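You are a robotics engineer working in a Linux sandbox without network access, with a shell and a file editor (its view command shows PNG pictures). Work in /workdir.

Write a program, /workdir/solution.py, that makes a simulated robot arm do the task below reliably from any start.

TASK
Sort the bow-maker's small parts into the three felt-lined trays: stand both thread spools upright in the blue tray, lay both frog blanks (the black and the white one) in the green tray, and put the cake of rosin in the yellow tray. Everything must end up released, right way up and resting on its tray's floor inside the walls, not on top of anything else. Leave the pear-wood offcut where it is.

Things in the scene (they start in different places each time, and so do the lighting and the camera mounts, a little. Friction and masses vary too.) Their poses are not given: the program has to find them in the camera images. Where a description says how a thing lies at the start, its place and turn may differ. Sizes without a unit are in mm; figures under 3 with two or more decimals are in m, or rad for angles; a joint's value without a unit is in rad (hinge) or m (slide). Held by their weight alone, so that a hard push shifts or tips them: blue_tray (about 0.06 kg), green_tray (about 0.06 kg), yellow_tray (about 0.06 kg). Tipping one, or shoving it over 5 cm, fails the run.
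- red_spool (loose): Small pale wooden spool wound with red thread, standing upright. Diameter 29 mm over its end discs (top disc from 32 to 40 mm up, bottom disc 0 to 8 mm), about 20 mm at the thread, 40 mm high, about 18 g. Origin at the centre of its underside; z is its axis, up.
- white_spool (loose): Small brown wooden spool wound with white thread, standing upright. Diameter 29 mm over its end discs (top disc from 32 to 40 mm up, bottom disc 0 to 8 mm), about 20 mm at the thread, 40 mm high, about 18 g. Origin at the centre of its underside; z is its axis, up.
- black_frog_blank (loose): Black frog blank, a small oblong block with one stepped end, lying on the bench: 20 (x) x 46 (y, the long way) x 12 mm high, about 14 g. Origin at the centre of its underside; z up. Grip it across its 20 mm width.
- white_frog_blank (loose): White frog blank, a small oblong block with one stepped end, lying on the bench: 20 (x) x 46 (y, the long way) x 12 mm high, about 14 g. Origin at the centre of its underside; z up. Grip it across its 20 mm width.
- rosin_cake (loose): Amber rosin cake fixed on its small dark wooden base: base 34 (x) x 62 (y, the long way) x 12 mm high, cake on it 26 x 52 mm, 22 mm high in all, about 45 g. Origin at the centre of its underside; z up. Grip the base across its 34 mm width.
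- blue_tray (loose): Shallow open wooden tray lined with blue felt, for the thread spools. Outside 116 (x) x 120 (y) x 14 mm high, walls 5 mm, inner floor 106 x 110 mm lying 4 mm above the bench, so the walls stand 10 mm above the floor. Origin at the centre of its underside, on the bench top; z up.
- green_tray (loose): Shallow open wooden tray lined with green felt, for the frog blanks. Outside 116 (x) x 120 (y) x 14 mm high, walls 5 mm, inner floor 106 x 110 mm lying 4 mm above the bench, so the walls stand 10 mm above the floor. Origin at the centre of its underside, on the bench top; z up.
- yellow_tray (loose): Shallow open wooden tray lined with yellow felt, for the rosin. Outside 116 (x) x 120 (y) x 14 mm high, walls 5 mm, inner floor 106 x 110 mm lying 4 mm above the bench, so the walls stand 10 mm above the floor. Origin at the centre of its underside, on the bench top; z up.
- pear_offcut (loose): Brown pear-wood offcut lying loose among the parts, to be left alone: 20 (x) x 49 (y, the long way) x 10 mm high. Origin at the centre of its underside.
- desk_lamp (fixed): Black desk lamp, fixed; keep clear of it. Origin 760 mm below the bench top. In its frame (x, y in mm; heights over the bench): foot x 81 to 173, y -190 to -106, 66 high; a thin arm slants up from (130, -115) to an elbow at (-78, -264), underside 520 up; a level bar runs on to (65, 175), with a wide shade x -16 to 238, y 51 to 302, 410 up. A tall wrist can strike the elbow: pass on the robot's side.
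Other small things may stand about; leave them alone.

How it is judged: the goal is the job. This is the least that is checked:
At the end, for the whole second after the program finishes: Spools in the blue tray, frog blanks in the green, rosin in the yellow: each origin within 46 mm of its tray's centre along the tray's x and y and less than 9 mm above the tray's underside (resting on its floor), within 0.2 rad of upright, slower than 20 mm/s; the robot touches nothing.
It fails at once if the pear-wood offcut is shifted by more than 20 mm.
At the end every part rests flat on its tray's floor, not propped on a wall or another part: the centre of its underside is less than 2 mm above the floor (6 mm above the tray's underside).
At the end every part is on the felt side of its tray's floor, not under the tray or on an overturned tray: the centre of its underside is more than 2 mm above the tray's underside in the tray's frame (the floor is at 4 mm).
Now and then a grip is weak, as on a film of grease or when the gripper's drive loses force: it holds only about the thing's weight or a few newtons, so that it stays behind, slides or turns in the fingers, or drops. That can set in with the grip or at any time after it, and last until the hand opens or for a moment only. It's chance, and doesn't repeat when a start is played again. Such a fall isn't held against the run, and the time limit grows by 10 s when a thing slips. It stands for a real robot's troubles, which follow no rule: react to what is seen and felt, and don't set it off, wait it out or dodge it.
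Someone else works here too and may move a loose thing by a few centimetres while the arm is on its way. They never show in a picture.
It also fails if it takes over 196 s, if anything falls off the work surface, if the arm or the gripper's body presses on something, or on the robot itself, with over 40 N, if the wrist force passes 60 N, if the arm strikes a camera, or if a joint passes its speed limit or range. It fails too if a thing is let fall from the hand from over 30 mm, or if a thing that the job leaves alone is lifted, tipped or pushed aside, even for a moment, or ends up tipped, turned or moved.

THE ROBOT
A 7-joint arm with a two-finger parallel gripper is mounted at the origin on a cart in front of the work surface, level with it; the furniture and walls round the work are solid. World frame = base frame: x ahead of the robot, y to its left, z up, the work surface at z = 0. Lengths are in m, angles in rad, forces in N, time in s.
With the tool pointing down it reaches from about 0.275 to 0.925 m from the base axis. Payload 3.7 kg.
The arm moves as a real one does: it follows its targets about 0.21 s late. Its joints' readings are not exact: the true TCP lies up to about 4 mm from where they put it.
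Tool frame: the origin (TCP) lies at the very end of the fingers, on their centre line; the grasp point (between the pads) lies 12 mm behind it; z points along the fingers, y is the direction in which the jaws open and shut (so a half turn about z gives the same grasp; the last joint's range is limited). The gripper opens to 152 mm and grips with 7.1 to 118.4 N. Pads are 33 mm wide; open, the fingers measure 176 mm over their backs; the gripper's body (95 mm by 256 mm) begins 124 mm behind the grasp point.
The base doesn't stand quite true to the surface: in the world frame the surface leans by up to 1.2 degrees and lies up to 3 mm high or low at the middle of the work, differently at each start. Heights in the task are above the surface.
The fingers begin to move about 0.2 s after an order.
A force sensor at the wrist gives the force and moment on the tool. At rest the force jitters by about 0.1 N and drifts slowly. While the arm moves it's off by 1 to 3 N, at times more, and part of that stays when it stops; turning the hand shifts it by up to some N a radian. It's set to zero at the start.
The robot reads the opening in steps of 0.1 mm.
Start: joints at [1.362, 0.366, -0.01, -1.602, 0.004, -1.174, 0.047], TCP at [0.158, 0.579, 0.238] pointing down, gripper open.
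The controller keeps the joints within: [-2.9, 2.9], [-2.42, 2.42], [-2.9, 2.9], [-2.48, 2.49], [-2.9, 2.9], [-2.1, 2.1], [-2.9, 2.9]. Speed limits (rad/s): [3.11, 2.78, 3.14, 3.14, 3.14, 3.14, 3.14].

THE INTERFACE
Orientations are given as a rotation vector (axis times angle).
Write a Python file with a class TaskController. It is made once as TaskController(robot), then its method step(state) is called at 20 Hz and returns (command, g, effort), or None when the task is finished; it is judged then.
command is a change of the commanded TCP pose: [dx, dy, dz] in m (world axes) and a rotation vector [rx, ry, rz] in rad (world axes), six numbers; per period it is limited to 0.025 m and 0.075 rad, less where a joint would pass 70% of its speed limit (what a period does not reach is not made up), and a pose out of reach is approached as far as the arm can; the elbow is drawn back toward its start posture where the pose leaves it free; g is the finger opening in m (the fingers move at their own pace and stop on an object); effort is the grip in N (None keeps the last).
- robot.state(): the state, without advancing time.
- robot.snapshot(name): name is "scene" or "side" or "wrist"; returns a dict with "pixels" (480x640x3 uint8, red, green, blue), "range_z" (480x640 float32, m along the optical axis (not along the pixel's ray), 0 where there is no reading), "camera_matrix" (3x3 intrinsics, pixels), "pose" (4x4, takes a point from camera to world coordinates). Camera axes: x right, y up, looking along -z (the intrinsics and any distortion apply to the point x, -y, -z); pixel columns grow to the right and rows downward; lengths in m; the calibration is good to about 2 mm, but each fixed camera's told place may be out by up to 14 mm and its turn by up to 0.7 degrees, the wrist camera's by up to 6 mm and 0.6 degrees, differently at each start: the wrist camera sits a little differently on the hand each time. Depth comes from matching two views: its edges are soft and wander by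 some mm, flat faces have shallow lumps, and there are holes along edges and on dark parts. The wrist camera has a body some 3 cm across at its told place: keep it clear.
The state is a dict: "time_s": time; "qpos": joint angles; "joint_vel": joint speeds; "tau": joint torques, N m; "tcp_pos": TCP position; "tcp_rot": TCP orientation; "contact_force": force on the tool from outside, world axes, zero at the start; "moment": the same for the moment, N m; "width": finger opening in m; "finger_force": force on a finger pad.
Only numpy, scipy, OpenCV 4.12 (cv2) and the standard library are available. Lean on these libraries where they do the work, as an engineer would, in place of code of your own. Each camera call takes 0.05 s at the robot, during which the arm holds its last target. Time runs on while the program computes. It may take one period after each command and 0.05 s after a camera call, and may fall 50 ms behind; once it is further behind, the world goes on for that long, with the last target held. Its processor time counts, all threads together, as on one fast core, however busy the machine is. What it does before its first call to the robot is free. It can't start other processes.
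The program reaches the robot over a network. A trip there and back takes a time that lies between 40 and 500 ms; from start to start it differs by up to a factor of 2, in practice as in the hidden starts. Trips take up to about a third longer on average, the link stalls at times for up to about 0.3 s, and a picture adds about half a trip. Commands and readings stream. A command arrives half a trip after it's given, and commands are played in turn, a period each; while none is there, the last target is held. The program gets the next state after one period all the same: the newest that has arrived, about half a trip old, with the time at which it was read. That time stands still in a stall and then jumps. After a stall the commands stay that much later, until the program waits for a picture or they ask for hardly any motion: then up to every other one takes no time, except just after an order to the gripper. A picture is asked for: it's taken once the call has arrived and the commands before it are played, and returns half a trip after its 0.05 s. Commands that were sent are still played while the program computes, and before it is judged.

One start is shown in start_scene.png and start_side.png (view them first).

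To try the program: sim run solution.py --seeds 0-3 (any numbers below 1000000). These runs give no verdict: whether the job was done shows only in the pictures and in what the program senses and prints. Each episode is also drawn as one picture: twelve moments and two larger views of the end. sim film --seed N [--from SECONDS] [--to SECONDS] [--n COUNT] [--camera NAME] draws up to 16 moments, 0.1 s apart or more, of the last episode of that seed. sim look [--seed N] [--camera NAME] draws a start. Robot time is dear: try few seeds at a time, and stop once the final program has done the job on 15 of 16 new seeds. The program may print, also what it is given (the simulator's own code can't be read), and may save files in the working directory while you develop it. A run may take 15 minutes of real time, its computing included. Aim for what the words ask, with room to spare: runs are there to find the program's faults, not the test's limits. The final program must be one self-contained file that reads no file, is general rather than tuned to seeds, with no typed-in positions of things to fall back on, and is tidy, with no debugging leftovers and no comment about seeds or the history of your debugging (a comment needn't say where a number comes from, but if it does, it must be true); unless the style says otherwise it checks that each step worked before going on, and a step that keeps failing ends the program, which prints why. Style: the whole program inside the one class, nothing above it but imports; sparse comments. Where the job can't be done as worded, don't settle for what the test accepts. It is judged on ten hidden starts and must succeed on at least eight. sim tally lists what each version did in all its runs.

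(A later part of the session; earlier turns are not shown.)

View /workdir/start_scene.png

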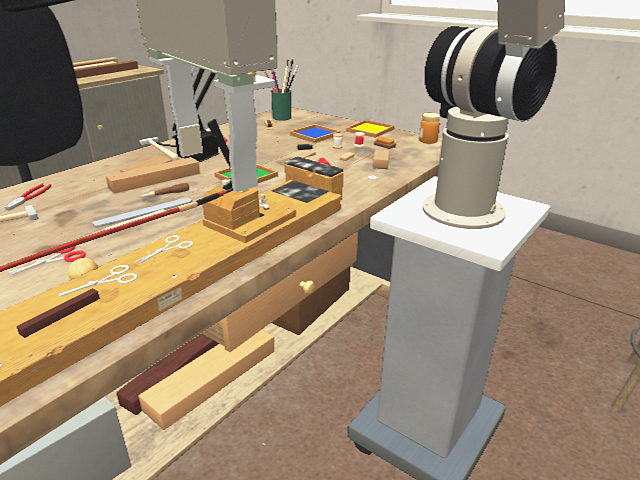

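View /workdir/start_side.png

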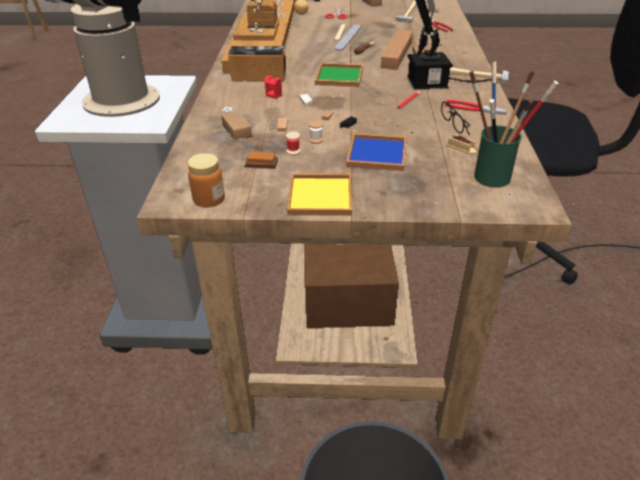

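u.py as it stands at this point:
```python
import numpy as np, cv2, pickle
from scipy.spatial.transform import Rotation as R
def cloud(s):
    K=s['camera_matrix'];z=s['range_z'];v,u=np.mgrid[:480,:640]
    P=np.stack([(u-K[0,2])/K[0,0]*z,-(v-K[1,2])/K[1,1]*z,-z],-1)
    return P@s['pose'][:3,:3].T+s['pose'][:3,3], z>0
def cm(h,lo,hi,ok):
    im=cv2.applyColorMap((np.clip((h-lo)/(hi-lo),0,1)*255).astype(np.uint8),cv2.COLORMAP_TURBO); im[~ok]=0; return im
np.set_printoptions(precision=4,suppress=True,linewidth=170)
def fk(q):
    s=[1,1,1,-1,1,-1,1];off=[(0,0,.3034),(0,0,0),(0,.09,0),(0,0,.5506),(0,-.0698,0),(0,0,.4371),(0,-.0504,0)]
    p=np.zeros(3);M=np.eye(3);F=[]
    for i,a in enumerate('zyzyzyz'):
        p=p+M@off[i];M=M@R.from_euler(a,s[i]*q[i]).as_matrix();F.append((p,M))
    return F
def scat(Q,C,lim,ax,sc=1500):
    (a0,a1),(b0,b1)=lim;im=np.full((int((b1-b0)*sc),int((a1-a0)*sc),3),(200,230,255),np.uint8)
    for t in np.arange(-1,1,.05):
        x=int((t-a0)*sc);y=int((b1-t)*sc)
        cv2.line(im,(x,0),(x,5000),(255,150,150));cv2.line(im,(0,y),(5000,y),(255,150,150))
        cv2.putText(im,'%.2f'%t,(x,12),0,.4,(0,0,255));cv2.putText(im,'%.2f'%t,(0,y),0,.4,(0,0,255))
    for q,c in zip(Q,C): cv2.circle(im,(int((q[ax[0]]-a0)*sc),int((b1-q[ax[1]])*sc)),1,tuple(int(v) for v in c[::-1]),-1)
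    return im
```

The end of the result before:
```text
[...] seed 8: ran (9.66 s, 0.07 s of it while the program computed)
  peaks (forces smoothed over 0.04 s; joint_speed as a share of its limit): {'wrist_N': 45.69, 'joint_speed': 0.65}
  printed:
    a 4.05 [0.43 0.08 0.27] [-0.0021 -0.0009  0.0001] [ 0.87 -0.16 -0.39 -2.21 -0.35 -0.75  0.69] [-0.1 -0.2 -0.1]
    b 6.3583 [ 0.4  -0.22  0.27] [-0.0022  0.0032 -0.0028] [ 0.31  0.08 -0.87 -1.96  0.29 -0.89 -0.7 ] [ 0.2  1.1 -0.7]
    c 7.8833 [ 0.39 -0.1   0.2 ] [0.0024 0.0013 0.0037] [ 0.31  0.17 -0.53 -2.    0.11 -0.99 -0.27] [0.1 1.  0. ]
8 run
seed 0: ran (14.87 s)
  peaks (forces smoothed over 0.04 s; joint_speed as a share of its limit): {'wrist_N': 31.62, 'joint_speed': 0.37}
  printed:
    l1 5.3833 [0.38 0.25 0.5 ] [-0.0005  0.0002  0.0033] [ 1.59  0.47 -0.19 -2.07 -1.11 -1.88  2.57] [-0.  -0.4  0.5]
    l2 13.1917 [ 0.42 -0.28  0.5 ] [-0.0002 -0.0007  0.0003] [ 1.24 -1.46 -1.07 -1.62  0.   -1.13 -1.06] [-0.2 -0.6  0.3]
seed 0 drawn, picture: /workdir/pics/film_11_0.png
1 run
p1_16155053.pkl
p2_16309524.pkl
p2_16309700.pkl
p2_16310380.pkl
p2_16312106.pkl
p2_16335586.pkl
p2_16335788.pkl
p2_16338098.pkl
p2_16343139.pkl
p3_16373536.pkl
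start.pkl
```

```bash
cd /workdir; cat > a3.py <<'E'
from u import *
import glob
for f in sorted(glob.glob('d/p2_*'))[:2]+glob.glob('d/p3_*'):
    log,S=pickle.load(open(f,'rb'))
    for st,p,r,g in log:
        if np.linalg.norm(st['contact_force'])>3.5: print(st['time_s'],st['tcp_pos'],st['contact_force'],st['moment'],st['joint_vel'].round(1))
    print()
log,S=pickle.load(open(glob.glob('d/p1_*')[0],'rb'))
P,ok=cloud(S['low_scene']);m=ok&(P[...,0]>.1)&(P[...,0]<.5)&(P[...,1]>.1)&(P[...,1]<.8)&(P[...,2]>.02)
Q=P[m];C=S['low_scene']['pixels'][m]
cv2.imwrite('m.png',np.hstack([scat(Q,C,((.05,.55),(.1,.8)),(0,1),1000),scat(Q,C,((.1,.8),(-.1,.6)),(1,2),1000)[:700]]))
E
python3 a3.py; sim film --seed 3 --from 0.3 --to 2.0 --n 8
```

View /workdir/m.png

```text
1.525 [0.1926 0.5169 0.2459] [-23.2758  52.4593 -22.1691] [14.902   8.1443  3.2362] [-0.1 -0.3 -0.2 -0.3  0.3  0.4  0.3]
1.5667 [0.1959 0.5108 0.2476] [-25.3402  53.0764 -20.9786] [14.7428  8.1793  3.2949] [-0.2 -0.3 -0.2 -0.4  0.1  0.1  0.2]
1.625 [0.2037 0.4905 0.2492] [-31.7576  29.5097  -1.5103] [7.8344 8.5245 1.405 ] [-0.2 -0.4 -0.4 -0.5  0.  -0.   0.2]
6.5083 [ 0.4002 -0.207   0.2653] [-1.6503 -3.4257  1.3884] [-0.3021  0.6501 -0.0721] [ 0.2  0.   0.4 -0.1 -0.4 -0.1  0.8]
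6.8583 [ 0.3968 -0.1175  0.2152] [ 0.9666  2.8654 -2.083 ] [0.237  0.029  0.0183] [ 0.1  0.2  0.3 -0.  -0.1 -0.1  0.4]

1.5417 [0.1942 0.5079 0.2451] [-0.2181 -3.9112  2.969 ] [3.5863 3.5129 1.1624] [-0.2 -0.3 -0.3 -0.4  0.3  0.3 -0.1]
1.6 [0.1964 0.4985 0.2466] [-32.8331  32.686  -11.0322] [8.3761 9.4713 1.6068] [-0.1 -0.3 -0.2 -0.4  0.2  0.1  0.3]
1.6417 [0.2019 0.4862 0.2478] [-7.0258  3.3569  0.1377] [0.1449 0.6889 0.1474] [-0.3 -0.4 -0.4 -0.4 -0.1 -0.   0.5]
6.7 [ 0.3987 -0.1682  0.2451] [-2.3127 -2.7504  1.3333] [-0.0716  0.3883 -0.0209] [ 0.3  0.3  0.5 -0.1 -0.3 -0.2  0.9]

0.8333 [0.1931 0.5106 0.2553] [-15.8286  20.2215  -9.5655] [5.9943 5.8237 1.1198] [-0.1 -0.3 -0.2 -0.2  0.2  0.1  0.3]
0.8917 [0.1947 0.5027 0.258 ] [-24.8785  22.26   -12.1734] [6.6532 7.5394 1.1138] [-0.1 -0.3 -0.2 -0.2  0.2  0.   0.4]
0.9333 [0.1985 0.4941 0.2602] [-2.1548 -0.4484 -3.9348] [ 0.0236  0.2705 -0.1914] [-0.1 -0.3 -0.3 -0.3 -0.  -0.   0.5]
9.6417 [ 0.3704 -0.1438  0.3473] [ 2.1472 -3.9246  0.818 ] [-0.3159  0.5629 -0.0852] [-0.   0.1 -0.6  0.2  0.   0.  -0.6]

picture: /workdir/pics/part_1_3.png
```

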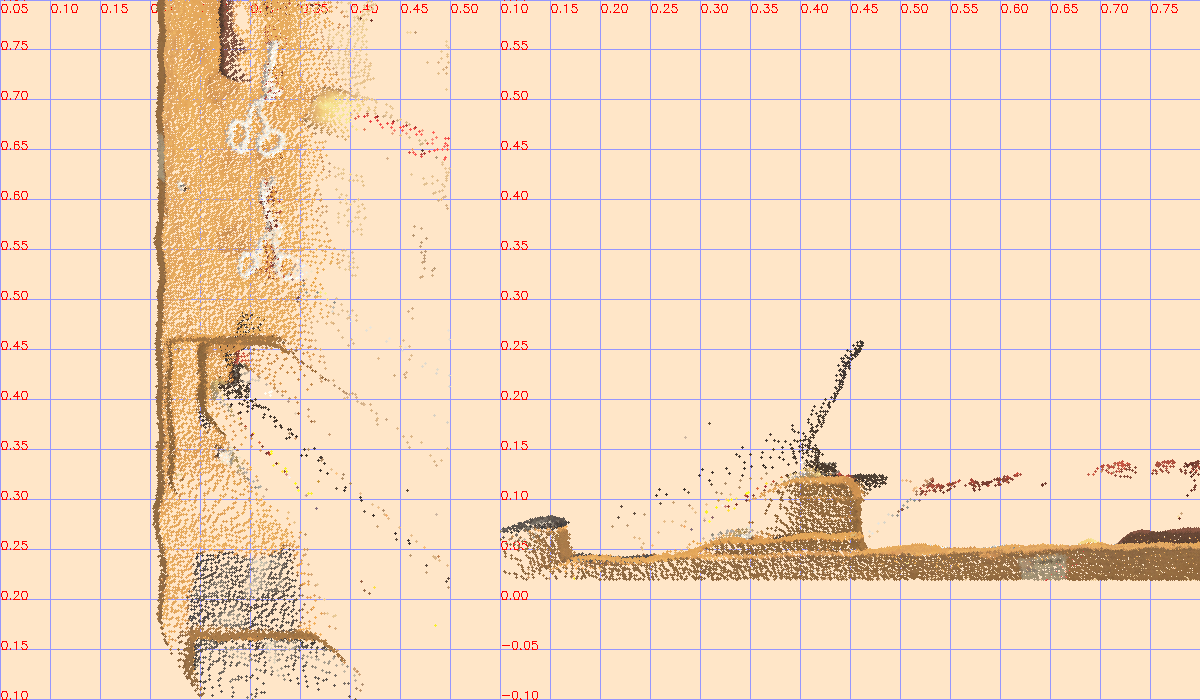

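```bash
cd /workdir; cat > a4.py <<'E'
from u import *
import glob
ims=[];o=[]
for f in sorted(glob.glob('d/p2_*')):
    log,S=pickle.load(open(f,'rb'))
    W=np.zeros((900,750,3),np.uint8)
    for k in ('a_wrist','b_wrist','c_wrist'):
        s=S[k];P,ok=cloud(s);ok&=s['range_z']>.3
        xs=np.arange(0.15,.9,.001)[:750];ys=np.arange(.4,-.5,-.001)[:900];X,Y=np.meshgrid(xs,ys)
        Q=(np.stack([X,Y,0*X+.005],-1)-s['pose'][:3,3])@s['pose'][:3,:3];K=s['camera_matrix']
        u=(K[0,2]+K[0,0]*Q[...,0]/-Q[...,2]).astype('f');v=(K[1,2]-K[0,0]*Q[...,1]/-Q[...,2]).astype('f')
        im=cv2.remap(s['pixels'][...,::-1],u,v,1);mk=cv2.remap(cv2.morphologyEx(ok.astype(np.uint8),cv2.MORPH_CLOSE,np.ones((9,9))),u,v,0)>0
        W[mk]=im[mk]
    for i in range(50,750,100): cv2.line(W,(i,0),(i,1400),(90,90,90));cv2.putText(W,'%.1f'%xs[i],(i,20),0,.6,(255,255,255),2)
    for i in range(0,900,100): cv2.line(W,(0,i),(1000,i),(90,90,90));cv2.putText(W,'%.1f'%ys[i],(0,i),0,.6,(255,255,255),2)
    ims.append(cv2.resize(W,None,fx=.66,fy=.66,interpolation=3))
    o.append(S['a_wrist']['pixels'][:350,:,::-1]);print(S['a_wrist']['camera_matrix'][:2].ravel())
cv2.imwrite('m.png',np.vstack([np.hstack(ims[:4]),np.hstack(ims[4:])]))
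log,S=pickle.load(open(glob.glob('d/p3_*')[0],'rb'))
Qs=[];Cs=[]
for k in S:
    P,ok=cloud(S[k]);m=ok&(P[...,0]>.47)&(P[...,0]<.95)&(P[...,1]>-.15)&(P[...,1]<.6)&(P[...,2]>.02)&(S[k]['pixels'].max(-1)<60)&(S[k]['range_z']>.27)
    Qs.append(P[m]);Cs.append(np.tile({'l1_wrist':(255,0,0)}.get(k,(0,0,255)),(m.sum(),1)))
Q=np.vstack(Qs);C=np.vstack(Cs)
oo=np.hstack([scat(Q,C,((.45,.95),(-.2,.5)),(0,1),1200)[:839],scat(Q,C,((.45,.95),(.1,.8)),(0,2),1200)[:839],scat(Q,C,((-.2,.4),(.1,.8)),(1,2),1200)[:839]])
t=np.hstack([S[k]['pixels'][...,::-1] for k in S]+[o[0][:0].reshape(480,0,3)]+[cv2.resize(np.vstack([o[0],o[0][:130]*0]),(640,480))])
cv2.imwrite('m2.png',np.vstack([cv2.resize(oo,(1920,840)),t]))
E
python3 a4.py
```

View /workdir/m.png

View /workdir/m2.png

```text
[467.2885   0.     311.6299   0.     467.2885 235.2327]
[467.2885   0.     311.6299   0.     467.2885 235.2327]
[467.2885   0.     311.6299   0.     467.2885 235.2327]
[467.2885   0.     311.6299   0.     467.2885 235.2327]
[467.2885   0.     311.6299   0.     467.2885 235.2327]
[467.2885   0.     311.6299   0.     467.2885 235.2327]
[467.2885   0.     311.6299   0.     467.2885 235.2327]
[467.2885   0.     311.6299   0.     467.2885 235.2327]
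```

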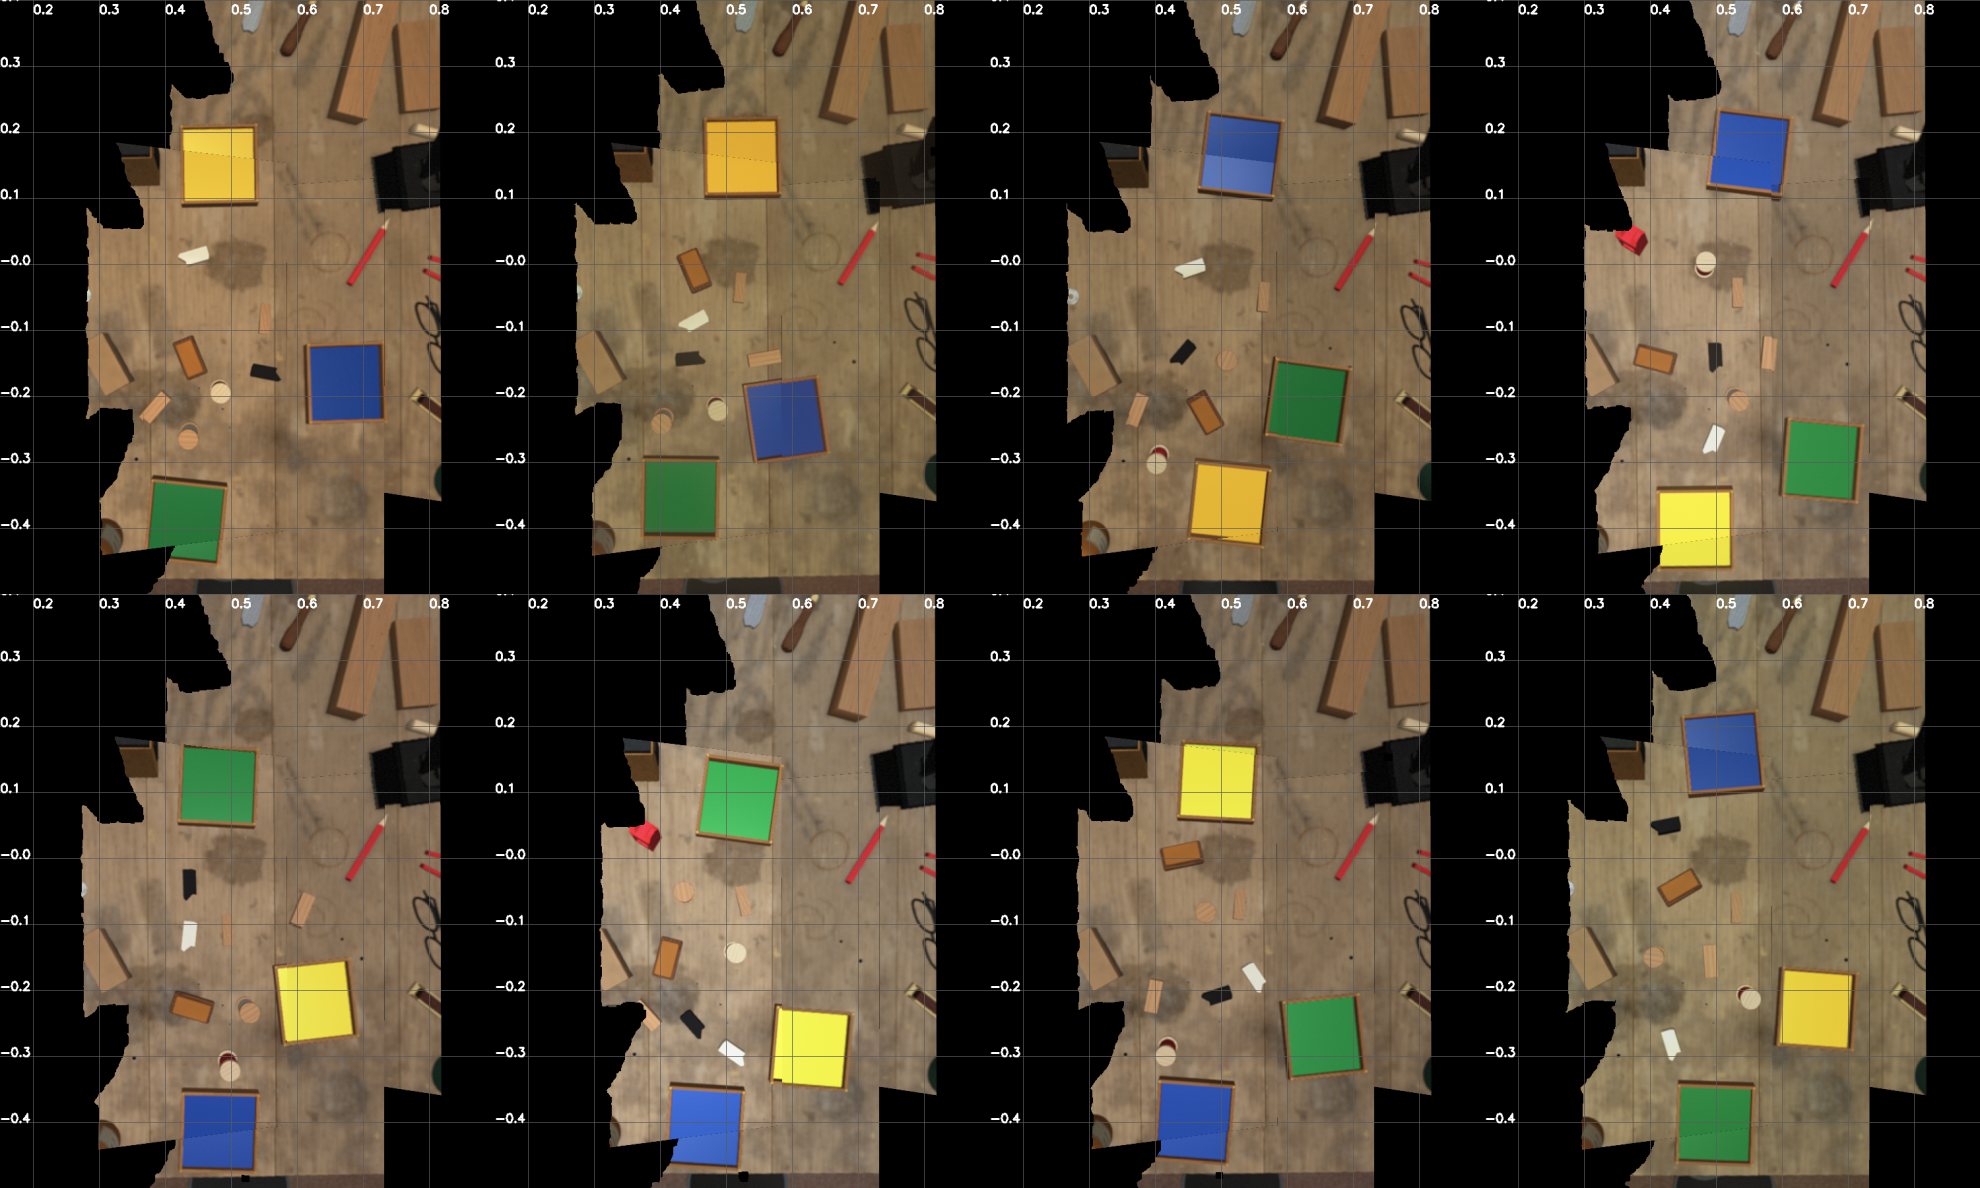

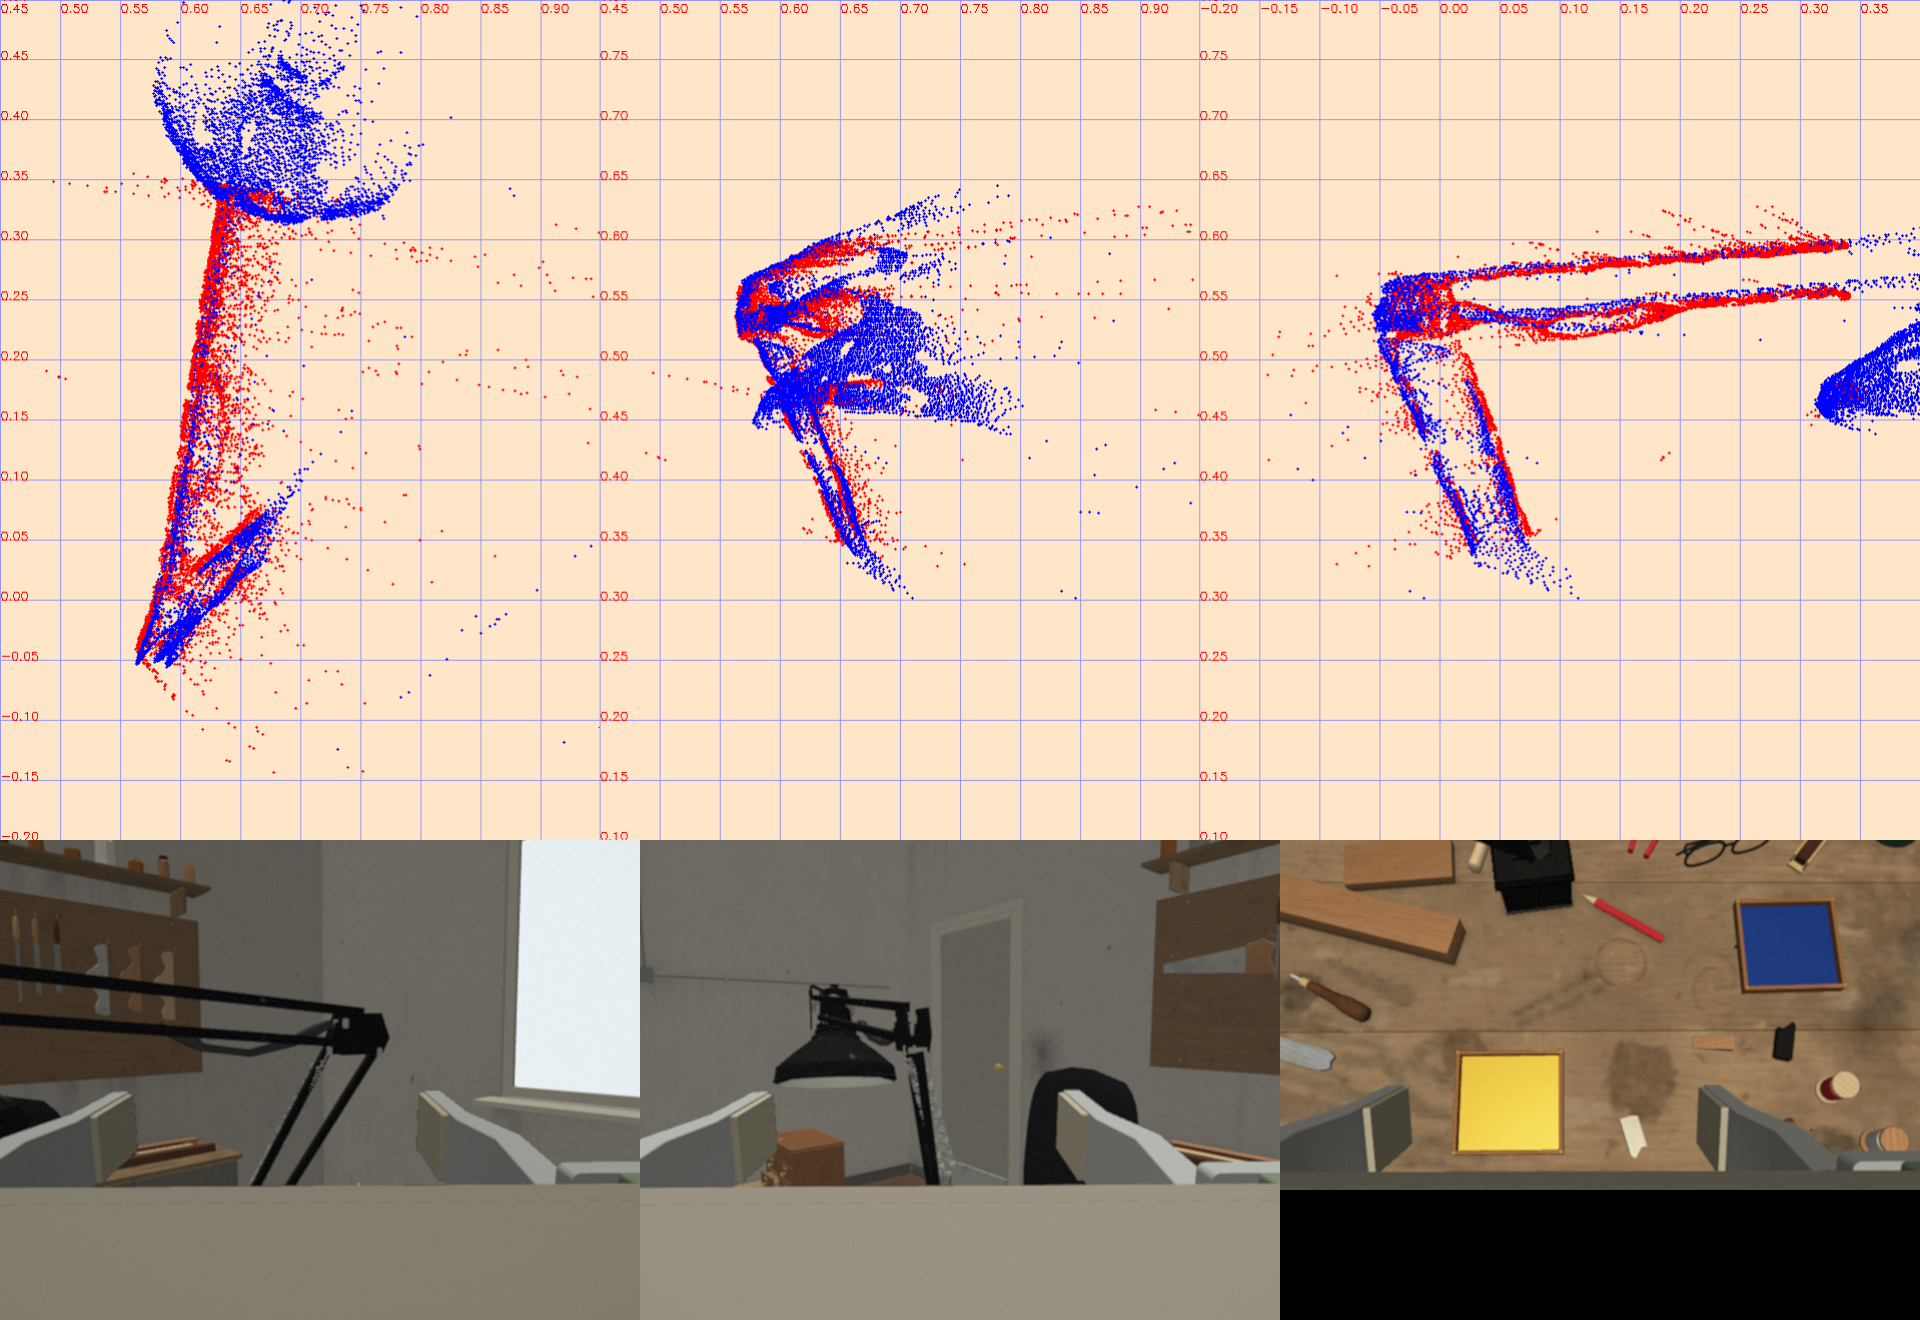

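```bash
cd /workdir; cat > a5.py <<'E'
from u import *
import glob
from scipy.optimize import least_squares
sg=[1,1,1,-1,1,-1,1];ax=[2,1,2,1,2,1,2]
def jac(q):
    F=fk(q);p=F[6][0]+F[6][1][:,2]*.4102
    J=np.array([np.r_[np.cross(M[:,a]*s,p-o),M[:,a]*s] for (o,M),a,s in zip(F,ax,sg)]).T
    return p,F[6][1]@np.diag([-1,-1,1]),J
for f in [glob.glob('d/p1_*')[0],glob.glob('d/p3_*')[0]]:
    log,S=pickle.load(open(f,'rb'))
    q=np.array([l[0]['qpos'] for l in log]);t=np.array([l[0]['time_s'] for l in log]);q0=q[0]
    rows=[];y=[]
    for i in range(0,len(q)-6,3):
        if t[i+6]-t[i]<.1: continue
        m=(q[i]+q[i+6])/2;n=np.linalg.svd(jac(m)[2])[2][-1];n*=np.sign(n[2])
        rows.append(n*(q0-m));y.append(n@(q[i+6]-q[i])/(t[i+6]-t[i]))
    rows=np.array(rows);y=np.array(y);k=np.linalg.lstsq(rows,y,rcond=None)[0];print(k,np.std(rows@k-y),np.std(y), np.linalg.lstsq(rows.sum(1)[:,None],y,rcond=None)[:2])
    for k,s in S.items():
        if 'wrist' in k:
            m=s['st']['qpos'];n=np.linalg.svd(jac(m)[2])[2][-1];print(k,n@(q0-m),n)
ims=[]
for f in sorted(glob.glob('d/p2_*')):
    log,S=pickle.load(open(f,'rb'))
    s=S['c_wrist'];im=s['pixels'][235:365,:,::-1];ims.append(cv2.resize(np.hstack([im[:,50:160],im[:,400:490]]),None,fx=2.4,fy=2.4,interpolation=2))
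s=S['c_wrist']
cv2.imwrite('m.png',np.vstack([np.hstack(ims[:4]),np.hstack(ims[4:])]))
E
python3 a5.py
```

View /workdir/m.png

```text
[0.0125 0.6437 0.5858 0.4691 0.5575 0.7744 0.0103] 0.019117178309688492 0.07164828926947553 (array([-0.0729]), array([0.9388]))
lamp_wrist -0.36706453087060265 [-0.4802 -0.2598  0.6837 -0.107  -0.2313 -0.341   0.2307]
a_wrist -0.16496175902391735 [-0.6263 -0.1651  0.7112 -0.1203 -0.1832  0.0079  0.1629]
b_wrist -0.38877357170663274 [-0.6529 -0.1584  0.7029 -0.113  -0.1582  0.0008  0.1296]
c_wrist -0.5268536992915501 [-0.5872 -0.1829  0.7043 -0.1246 -0.2444  0.0196  0.2237]
d_wrist -0.44415678202960984 [-0.4999 -0.1705  0.6417 -0.1401 -0.3873  0.0545  0.3698]
e_wrist 0.5544058850571747 [ 0.5743  0.1257 -0.6822  0.1438  0.2816 -0.0201 -0.2978]
f_wrist -0.7202162617109 [-0.5124 -0.1899  0.6351 -0.1315 -0.3793  0.053   0.3661]
[-0.3428  1.3303  0.6631 -0.031  -0.5158 -0.4906  0.815 ] 0.026474043824910354 0.2470028719906455 (array([0.4652]), array([1.8484]))
l1_wrist 0.46518456913989903 [ 0.55    0.1775 -0.7237  0.1165  0.0928  0.3096 -0.1557]
l2_wrist 0.4156806575967179 [ 0.0865 -0.3852  0.4547 -0.0846 -0.5877 -0.0076  0.5337]
```

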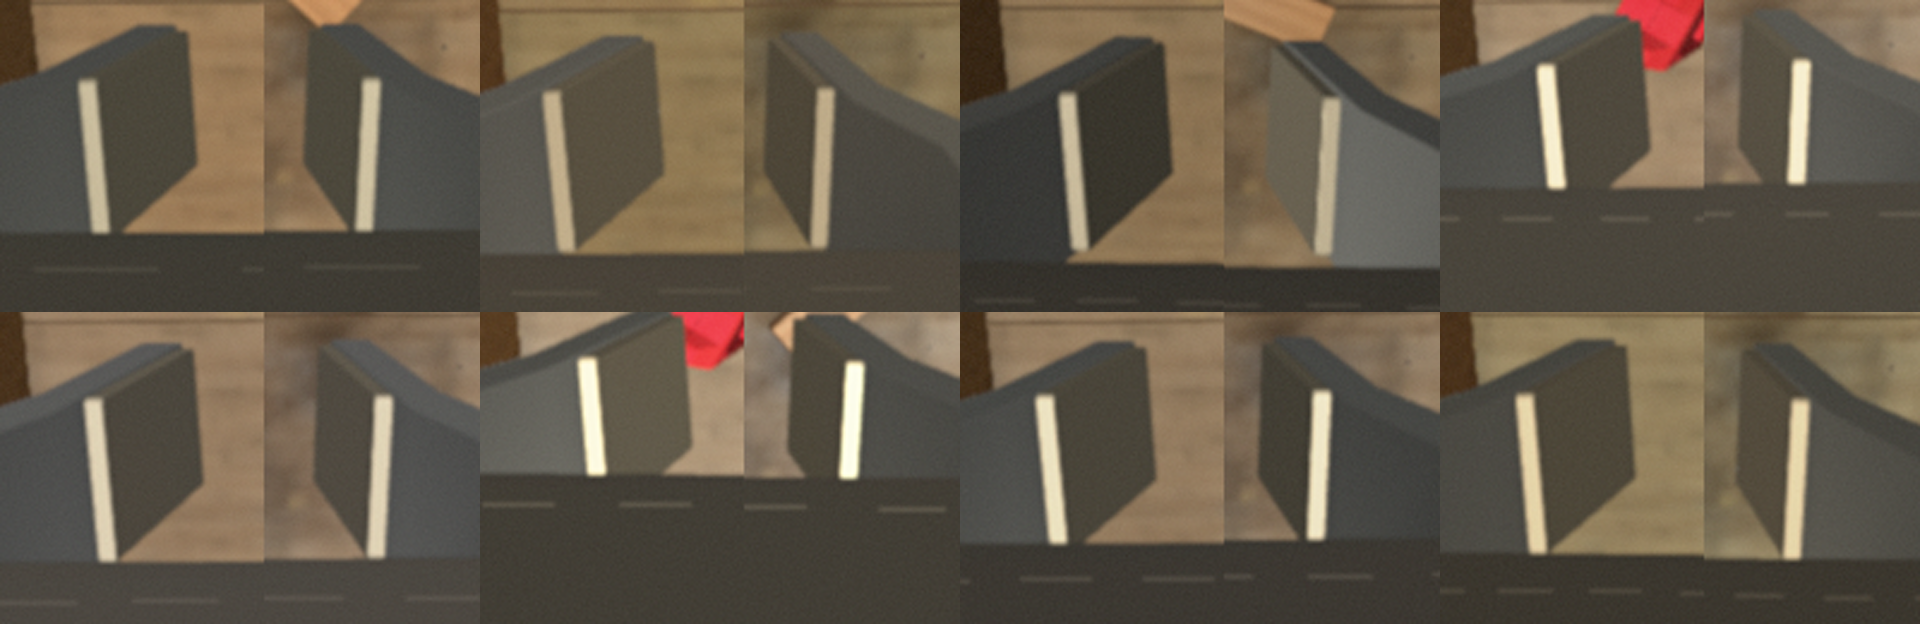

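```bash
cd /workdir; cat > a6.py <<'E'
from u import *
import glob
from scipy import ndimage as ni
exec(open('a5.py').read().split('for f in')[0])
def ends(s):
    g=s['pixels'].astype('f').mean(-1);near=(s['range_z']>0)&(s['range_z']<.235)
    th=cv2.morphologyEx(g,cv2.MORPH_TOPHAT,np.ones((1,17)))
    out=[]
    for u0 in (90,445):
        roi=th[245:335,u0-35:u0+35]*ni.binary_closing(near,iterations=3)[245:335,u0-35:u0+35]
        lvl=np.median(roi[45:75].max(1));lab,n=ni.label(roi>lvl*.55);k=np.argmax(np.bincount(lab.ravel())[1:])+1
        v,u=np.nonzero(lab==k);a=np.polyfit(v,u,1);wd=len(v)/(np.ptp(v)+1)
        top=v.max()+.5-len(v)/np.median(np.bincount(v)[v.min():])
        top=v.min()-.5
        out.append((np.polyval(a,top)+u0-35,top+245,wd,np.median(s['range_z'][v+245,u+u0-35][v<v.min()+12])))
    return np.array(out)
for f in glob.glob('d/p1_*')+sorted(glob.glob('d/p2_*')):
    log,S=pickle.load(open(f,'rb'))
    for k in ('a_wrist','c_wrist'):
        s=S[k];e=ends(s);K=s['camera_matrix'];w=s['st']['width']
        T=np.eye(4);T[:3,:3]=R.from_rotvec(s['st']['tcp_rot']).as_matrix();T[:3,3]=s['st']['tcp_pos'];M=np.linalg.inv(T)@s['pose']
        ray=np.c_[(e[:,0]-K[0,2])/K[0,0],-(e[:,1]-K[1,2])/K[0,0],-np.ones(2)]
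        d=(w+.0032)/np.linalg.norm(ray[0]-ray[1]);P=ray*d@M[:3,:3].T+M[:3,3]
        print(k,w,e[:,2].round(1),(P.mean(0)*1e3).round(1),'roll',round(np.degrees((P[1,0]-P[0,0])/w),2),'d',round(d,4),e[:,3])
# forward simulate
from scipy.optimize import minimize
for f in [glob.glob('d/p1_*')[0],glob.glob('d/p3_*')[0],glob.glob('d/p2_*')[0]]:
  log,S=pickle.load(open(f,'rb'));Qm=np.array([l[0]['qpos'] for l in log]);q0=np.array([1.362, 0.366, -0.01, -1.602, 0.004, -1.174, 0.047])
  for W in ([0,1,1,1,1,1,0],[0,0,1,0,0,0,0],[0,0,1,0,1,0,0],[0,1,1,1,0,0,0]):
   for k in (.02,.03,.04,.06):
    q=q0.copy();out=[]
    for st,p,r,g in log:
        pp,M,J=jac(q);e=np.r_[p-pp,(R.from_rotvec(r)*R.from_matrix(M).inv()).as_rotvec()];Ji=np.linalg.pinv(J)
        q=q+Ji@e+k*(np.eye(7)-Ji@J)@(np.array(W)*(q0-q));out.append(q)
    out=np.array(out);print(f[2:4],W,k,np.abs(out[:-6,2]-Qm[6:,2]).mean().round(3),np.abs(out[:-6,2]-Qm[6:,2]).max().round(3))
E
python3 a6.py
```

```text
a_wrist 0.15007199999999998 [6.8 6.7] [ 11.7   2.2 -45.3] roll 0.41 d 0.2039 [0.2028 0.2043]
c_wrist 0.15007199999999998 [6.8 6.7] [ 11.7   0.3 -45.3] roll 0.3 d 0.2039 [0.2025 0.2046]
a_wrist 0.151996 [7.  6.8] [ 15.3  -0.  -45.9] roll 0.05 d 0.2021 [0.2007 0.2015]
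c_wrist 0.151996 [7.  6.8] [ 15.8  -0.1 -47.6] roll 0.22 d 0.2022 [0.2006 0.201 ]
a_wrist 0.151996 [6.9 6.7] [ 12.5  -4.1 -43.9] roll 0.05 d 0.2045 [0.2032 0.2037]
c_wrist 0.151996 [6.9 6.8] [ 13.4  -4.1 -45.5] roll 0.22 d 0.2045 [0.2033 0.2037]
a_wrist 0.151996 [6.7 6.8] [ 11.    1.2 -41.8] roll -0.62 d 0.2069 [0.2072 0.2065]
c_wrist 0.151996 [6.8 6.7] [ 11.7   1.3 -43.4] roll -0.27 d 0.2069 [0.2072 0.2063]
a_wrist 0.151996 [7.  6.8] [ 17.    0.5 -38.7] roll 0.34 d 0.209 [0.2087 0.209 ]
c_wrist 0.151996 [7.1 7. ] [ 17.3   0.  -40.2] roll 0.39 d 0.2091 [0.2087 0.209 ]
a_wrist 0.151996 [7.1 7. ] [ 14.3   1.7 -47.5] roll 0.04 d 0.2006 [0.1996 0.1996]
c_wrist 0.151996 [7. 7.] [ 15.3   1.7 -49.1] roll 0.21 d 0.2006 [0.1996 0.1996]
a_wrist 0.151996 [9.4 8.3] [ 23.5   2.  -36.9] roll -0.05 d 0.2095 [0.2114 0.2126]
c_wrist 0.151996 [9.9 9. ] [ 22.7   1.9 -41.9] roll -1.57 d 0.2066 [0.2086 0.2063]
a_wrist 0.151996 [7. 7.] [ 14.2  -1.4 -44.5] roll 0.2 d 0.2037 [0.2046 0.2045]
c_wrist 0.151996 [7.  7.1] [ 15.2  -1.3 -46. ] roll 0.38 d 0.2037 [0.2046 0.2041]
a_wrist 0.151996 [6.9 6.8] [ 13.9  -1.3 -44.2] roll -0.39 d 0.2041 [0.2048 0.2042]
c_wrist 0.151996 [7.  6.9] [ 14.3  -1.6 -46.2] roll -0.26 d 0.2041 [0.2047 0.2043]
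p1 [0, 1, 1, 1, 1, 1, 0] 0.02 0.04 0.098
p1 [0, 1, 1, 1, 1, 1, 0] 0.03 0.012 0.048
p1 [0, 1, 1, 1, 1, 1, 0] 0.04 0.024 0.065
p1 [0, 1, 1, 1, 1, 1, 0] 0.06 0.054 0.128
p1 [0, 0, 1, 0, 0, 0, 0] 0.02 0.076 0.259
p1 [0, 0, 1, 0, 0, 0, 0] 0.03 0.108 0.316
p1 [0, 0, 1, 0, 0, 0, 0] 0.04 0.129 0.355
p1 [0, 0, 1, 0, 0, 0, 0] 0.06 0.155 0.397
p1 [0, 0, 1, 0, 1, 0, 0] 0.02 0.054 0.131
p1 [0, 0, 1, 0, 1, 0, 0] 0.03 0.083 0.172
p1 [0, 0, 1, 0, 1, 0, 0] 0.04 0.104 0.213
p1 [0, 0, 1, 0, 1, 0, 0] 0.06 0.131 0.272
p1 [0, 1, 1, 1, 0, 0, 0] 0.02 0.054 0.172
p1 [0, 1, 1, 1, 0, 0, 0] 0.03 0.04 0.229
p1 [0, 1, 1, 1, 0, 0, 0] 0.04 0.054 0.272
p1 [0, 1, 1, 1, 0, 0, 0] 0.06 0.084 0.322
p3 [0, 1, 1, 1, 1, 1, 0] 0.02 0.075 0.212
p3 [0, 1, 1, 1, 1, 1, 0] 0.03 0.046 0.143
p3 [0, 1, 1, 1, 1, 1, 0] 0.04 0.04 0.091
p3 [0, 1, 1, 1, 1, 1, 0] 0.06 0.061 0.13
p3 [0, 0, 1, 0, 0, 0, 0] 0.02 0.192 0.771
p3 [0, 0, 1, 0, 0, 0, 0] 0.03 0.205 0.817
p3 [0, 0, 1, 0, 0, 0, 0] 0.04 0.215 0.861
p3 [0, 0, 1, 0, 0, 0, 0] 0.06 0.228 0.931
p3 [0, 0, 1, 0, 1, 0, 0] 0.02 0.153 0.537
p3 [0, 0, 1, 0, 1, 0, 0] 0.03 0.149 0.487
p3 [0, 0, 1, 0, 1, 0, 0] 0.04 0.144 0.452
p3 [0, 0, 1, 0, 1, 0, 0] 0.06 0.135 0.414
p3 [0, 1, 1, 1, 0, 0, 0] 0.02 0.118 0.35
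p3 [0, 1, 1, 1, 0, 0, 0] 0.03 0.095 0.24
p3 [0, 1, 1, 1, 0, 0, 0] 0.04 0.078 0.188
p3 [0, 1, 1, 1, 0, 0, 0] 0.06 0.055 0.179
p2 [0, 1, 1, 1, 1, 1, 0] 0.02 0.064 0.389
p2 [0, 1, 1, 1, 1, 1, 0] 0.03 0.036 0.2
p2 [0, 1, 1, 1, 1, 1, 0] 0.04 0.042 0.128
p2 [0, 1, 1, 1, 1, 1, 0] 0.06 0.094 0.305
p2 [0, 0, 1, 0, 0, 0, 0] 0.02 0.077 0.323
p2 [0, 0, 1, 0, 0, 0, 0] 0.03 0.027 0.156
p2 [0, 0, 1, 0, 0, 0, 0] 0.04 0.063 0.18
p2 [0, 0, 1, 0, 0, 0, 0] 0.06 0.138 0.38
p2 [0, 0, 1, 0, 1, 0, 0] 0.02 0.058 0.254
p2 [0, 0, 1, 0, 1, 0, 0] 0.03 0.037 0.109
p2 [0, 0, 1, 0, 1, 0, 0] 0.04 0.08 0.232
p2 [0, 0, 1, 0, 1, 0, 0] 0.06 0.162 0.421
p2 [0, 1, 1, 1, 0, 0, 0] 0.02 0.089 0.456
p2 [0, 1, 1, 1, 0, 0, 0] 0.03 0.057 0.253
p2 [0, 1, 1, 1, 0, 0, 0] 0.04 0.033 0.158
p2 [0, 1, 1, 1, 0, 0, 0] 0.06 0.079 0.261
```

```bash
cd /workdir; cat > a7.py <<'E'
from u import *
import glob
log,S=pickle.load(open(glob.glob('d/p1_*')[0],'rb'))
for st,p,r,g in log:
    if 20.3<st['time_s']<23.0 or 25.6<st['time_s']<27: print(round(st['time_s'],2),((st['tcp_pos']-p)*1e3).round(1),np.abs(st['joint_vel']).max().round(3),g,round(st['width'],4),st['finger_force'],st['contact_force'].round(1))
z=lambda k,v,u,n,f:cv2.resize(S[k]['pixels'][v:v+n,u:u+n,::-1],None,fx=f,fy=f,interpolation=2)
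cv2.imwrite('m.png',np.vstack([np.hstack([z('d_wrist',40,225,100,6),z('c_wrist',180,260,100,6),z('b_wrist',20,460,100,6)]),np.hstack([z('c_wrist',245,70,100,6),z('c_wrist',245,380,100,6),z('b_wrist',60,510,100,6)])]))
E
python3 a7.py
```

View /workdir/m.png

```text
20.32 [-1.1  0.8  1.2] 0.106 0.15 0.1501 0.0 [ 0.7 -0.6  0.1]
20.36 [-0.6  1.   1.1] 0.102 0.15 0.1501 0.0 [ 0.3 -0.5 -0. ]
20.41 [-0.1  1.4  0.9] 0.096 0.15 0.1501 0.0 [ 0.4 -0.3  0.1]
20.46 [-0.3  1.5  2.5] 0.092 0.06 0.1501 0.0 [ 0.4 -0.4 -0. ]
21.26 [-0.4 -1.8  9.1] 0.003 0.06 0.1501 0.0 [ 0.5 -0.4  0. ]
21.31 [-3.6 -3.4 17.9] 0.008 0.06 0.1501 0.0 [ 0.9 -0.6  0.5]
21.36 [-8.2 -5.2 29. ] 0.021 0.06 0.1501 0.0 [ 0.7 -0.5  0.4]
21.41 [-13.6  -7.4  42. ] 0.018 0.06 0.1501 0.0 [0.4 0.  0.3]
21.47 [-19.3  -9.6  55.8] 0.026 0.06 0.1501 0.0 [ 0.6 -0.8  0.3]
21.51 [-25.  -11.6  69.4] 0.055 0.06 0.1501 0.0 [ 0.6 -0.7  0.3]
21.56 [-30.  -13.1  81.3] 0.162 0.06 0.1492 0.0 [-1.3  0.2  1.2]
21.61 [-32.  -15.3  89.4] 0.327 0.06 0.1424 0.0 [-0.6  0.1  2.3]
21.66 [-32.1 -17.1  92. ] 0.407 0.06 0.1326 0.0 [-0.3 -0.   1.9]
21.71 [-30.4 -17.1  88.6] 0.478 0.06 0.1218 0.0 [-0.4 -1.2  1.5]
21.77 [-26.1 -15.   77.4] 0.525 0.06 0.1089 0.0 [0.5 0.4 1.4]
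21.81 [-22.5 -13.   67.4] 0.539 0.06 0.0995 0.0 [ 0.8 -0.1  0.2]
21.86 [-18.2 -10.7  55. ] 0.538 0.06 0.0882 0.0 [ 1.3 -0.8  0.7]
21.92 [-13.4  -8.   41. ] 0.496 0.06 0.075 0.0 [0.9 0.1 0.5]
21.96 [-10.5  -6.2  31.8] 0.437 0.06 0.0667 0.0 [ 1.4  0.6 -1.1]
22.01 [-7.7 -4.3 22.4] 0.341 0.06 0.0623 0.0 [ 1.3  0.5 -1.4]
22.07 [-5.3 -2.6 14.3] 0.237 0.06 0.0607 0.0 [ 1.2 -0.3 -0.9]
22.11 [-3.9 -1.7 10.3] 0.183 0.06 0.0602 0.0 [ 1.1 -0.4 -1.2]
22.16 [-2.6 -1.   7.2] 0.124 0.06 0.0601 0.0 [ 0.4  0.1 -1.3]
22.21 [-1.5 -0.7  5.4] 0.085 0.06 0.0601 0.0 [ 0.8 -0.4 -0.8]
22.26 [-0.8 -0.5  4.3] 0.058 0.06 0.0599 0.0 [ 0.4 -0.5  0. ]
22.31 [-0.3 -0.3  3.6] 0.057 0.06 0.0599 0.0 [ 0.6 -0.3  0. ]
22.36 [ 0.1 -0.1  3.1] 0.054 0.06 0.0599 0.0 [ 0.3 -0.1  0. ]
22.42 [0.4 0.2 2.6] 0.053 0.06 0.0599 0.0 [ 0.3 -0.4  0.1]
22.96 [0.2 0.2 0.5] 0.005 0.06 0.0599 0.0 [ 0.3 -0.2 -0. ]
26.12 [0.6 0.3 2.2] 0.007 0 0.0599 0.0 [ 0.1 -0.1  0.2]
26.17 [0.8 0.1 2.2] 0.013 0 0.0599 0.0 [0.1 0.1 0.4]
26.22 [0.8 0.  1.9] 0.016 0 0.0599 0.0 [-0.1  0.2  0. ]
26.27 [ 0.8 -0.1  1.6] 0.017 0 0.0599 0.0 [-0.   0.1 -0. ]
26.32 [ 0.8 -0.4  1.2] 0.016 0 0.0599 0.0 [-0.1 -0.3 -0.1]
26.37 [ 0.8 -0.6  1. ] 0.025 0 0.0599 0.0 [ 0.  -0.2  0. ]
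26.43 [ 0.9 -0.8  0.9] 0.038 0 0.0583 0.0 [-0.  -0.2 -0.3]
26.47 [ 1.1 -1.1  0.8] 0.045 0 0.0524 0.0 [ 0.1 -0.  -0.1]
26.52 [ 1.2 -1.3  0.7] 0.082 0 0.0426 0.0 [-0.1  0.2 -0.2]
26.57 [ 1.3 -1.6  0.7] 0.109 0 0.0318 0.0 [ 0.  -0.2 -0.1]
26.62 [ 1.5 -1.9  0.7] 0.137 0 0.0207 0.0 [-0.3  0.1  0. ]
26.67 [ 1.6 -2.1  0.7] 0.172 0 0.0096 0.0 [0.1 0.2 0. ]
26.73 [ 1.7 -2.3  0.7] 0.209 0 0.0028 0.0 [-0.1 -0.2  0.1]
26.77 [ 1.8 -2.6  0.7] 0.236 0 0.0012 0.0 [ 0.  -0.3 -0.1]
26.82 [ 1.9 -2.9  0.7] 0.268 0 0.0004 0.0 [-0.3 -0.2 -0. ]
26.88 [ 2.  -3.1  0.7] 0.308 0 0.0004 0.0 [-0.3 -0.  -0. ]
26.92 [ 2.1 -3.4  0.7] 0.328 0 0.0004 0.0 [ 0.1  0.2 -0.2]
26.92 [ 2.4 -4.   0.7] 0.328 0 0.0004 0.0 [ 0.1  0.2 -0.2]
26.92 [ 2.6 -4.7  0.7] 0.328 0 0.0004 0.0 [ 0.1  0.2 -0.2]
26.92 [ 2.9 -5.4  0.7] 0.328 0 0.0004 0.0 [ 0.1  0.2 -0.2]
26.92 [ 3.2 -6.1  0.7] 0.328 0 0.0004 0.0 [ 0.1  0.2 -0.2]
```

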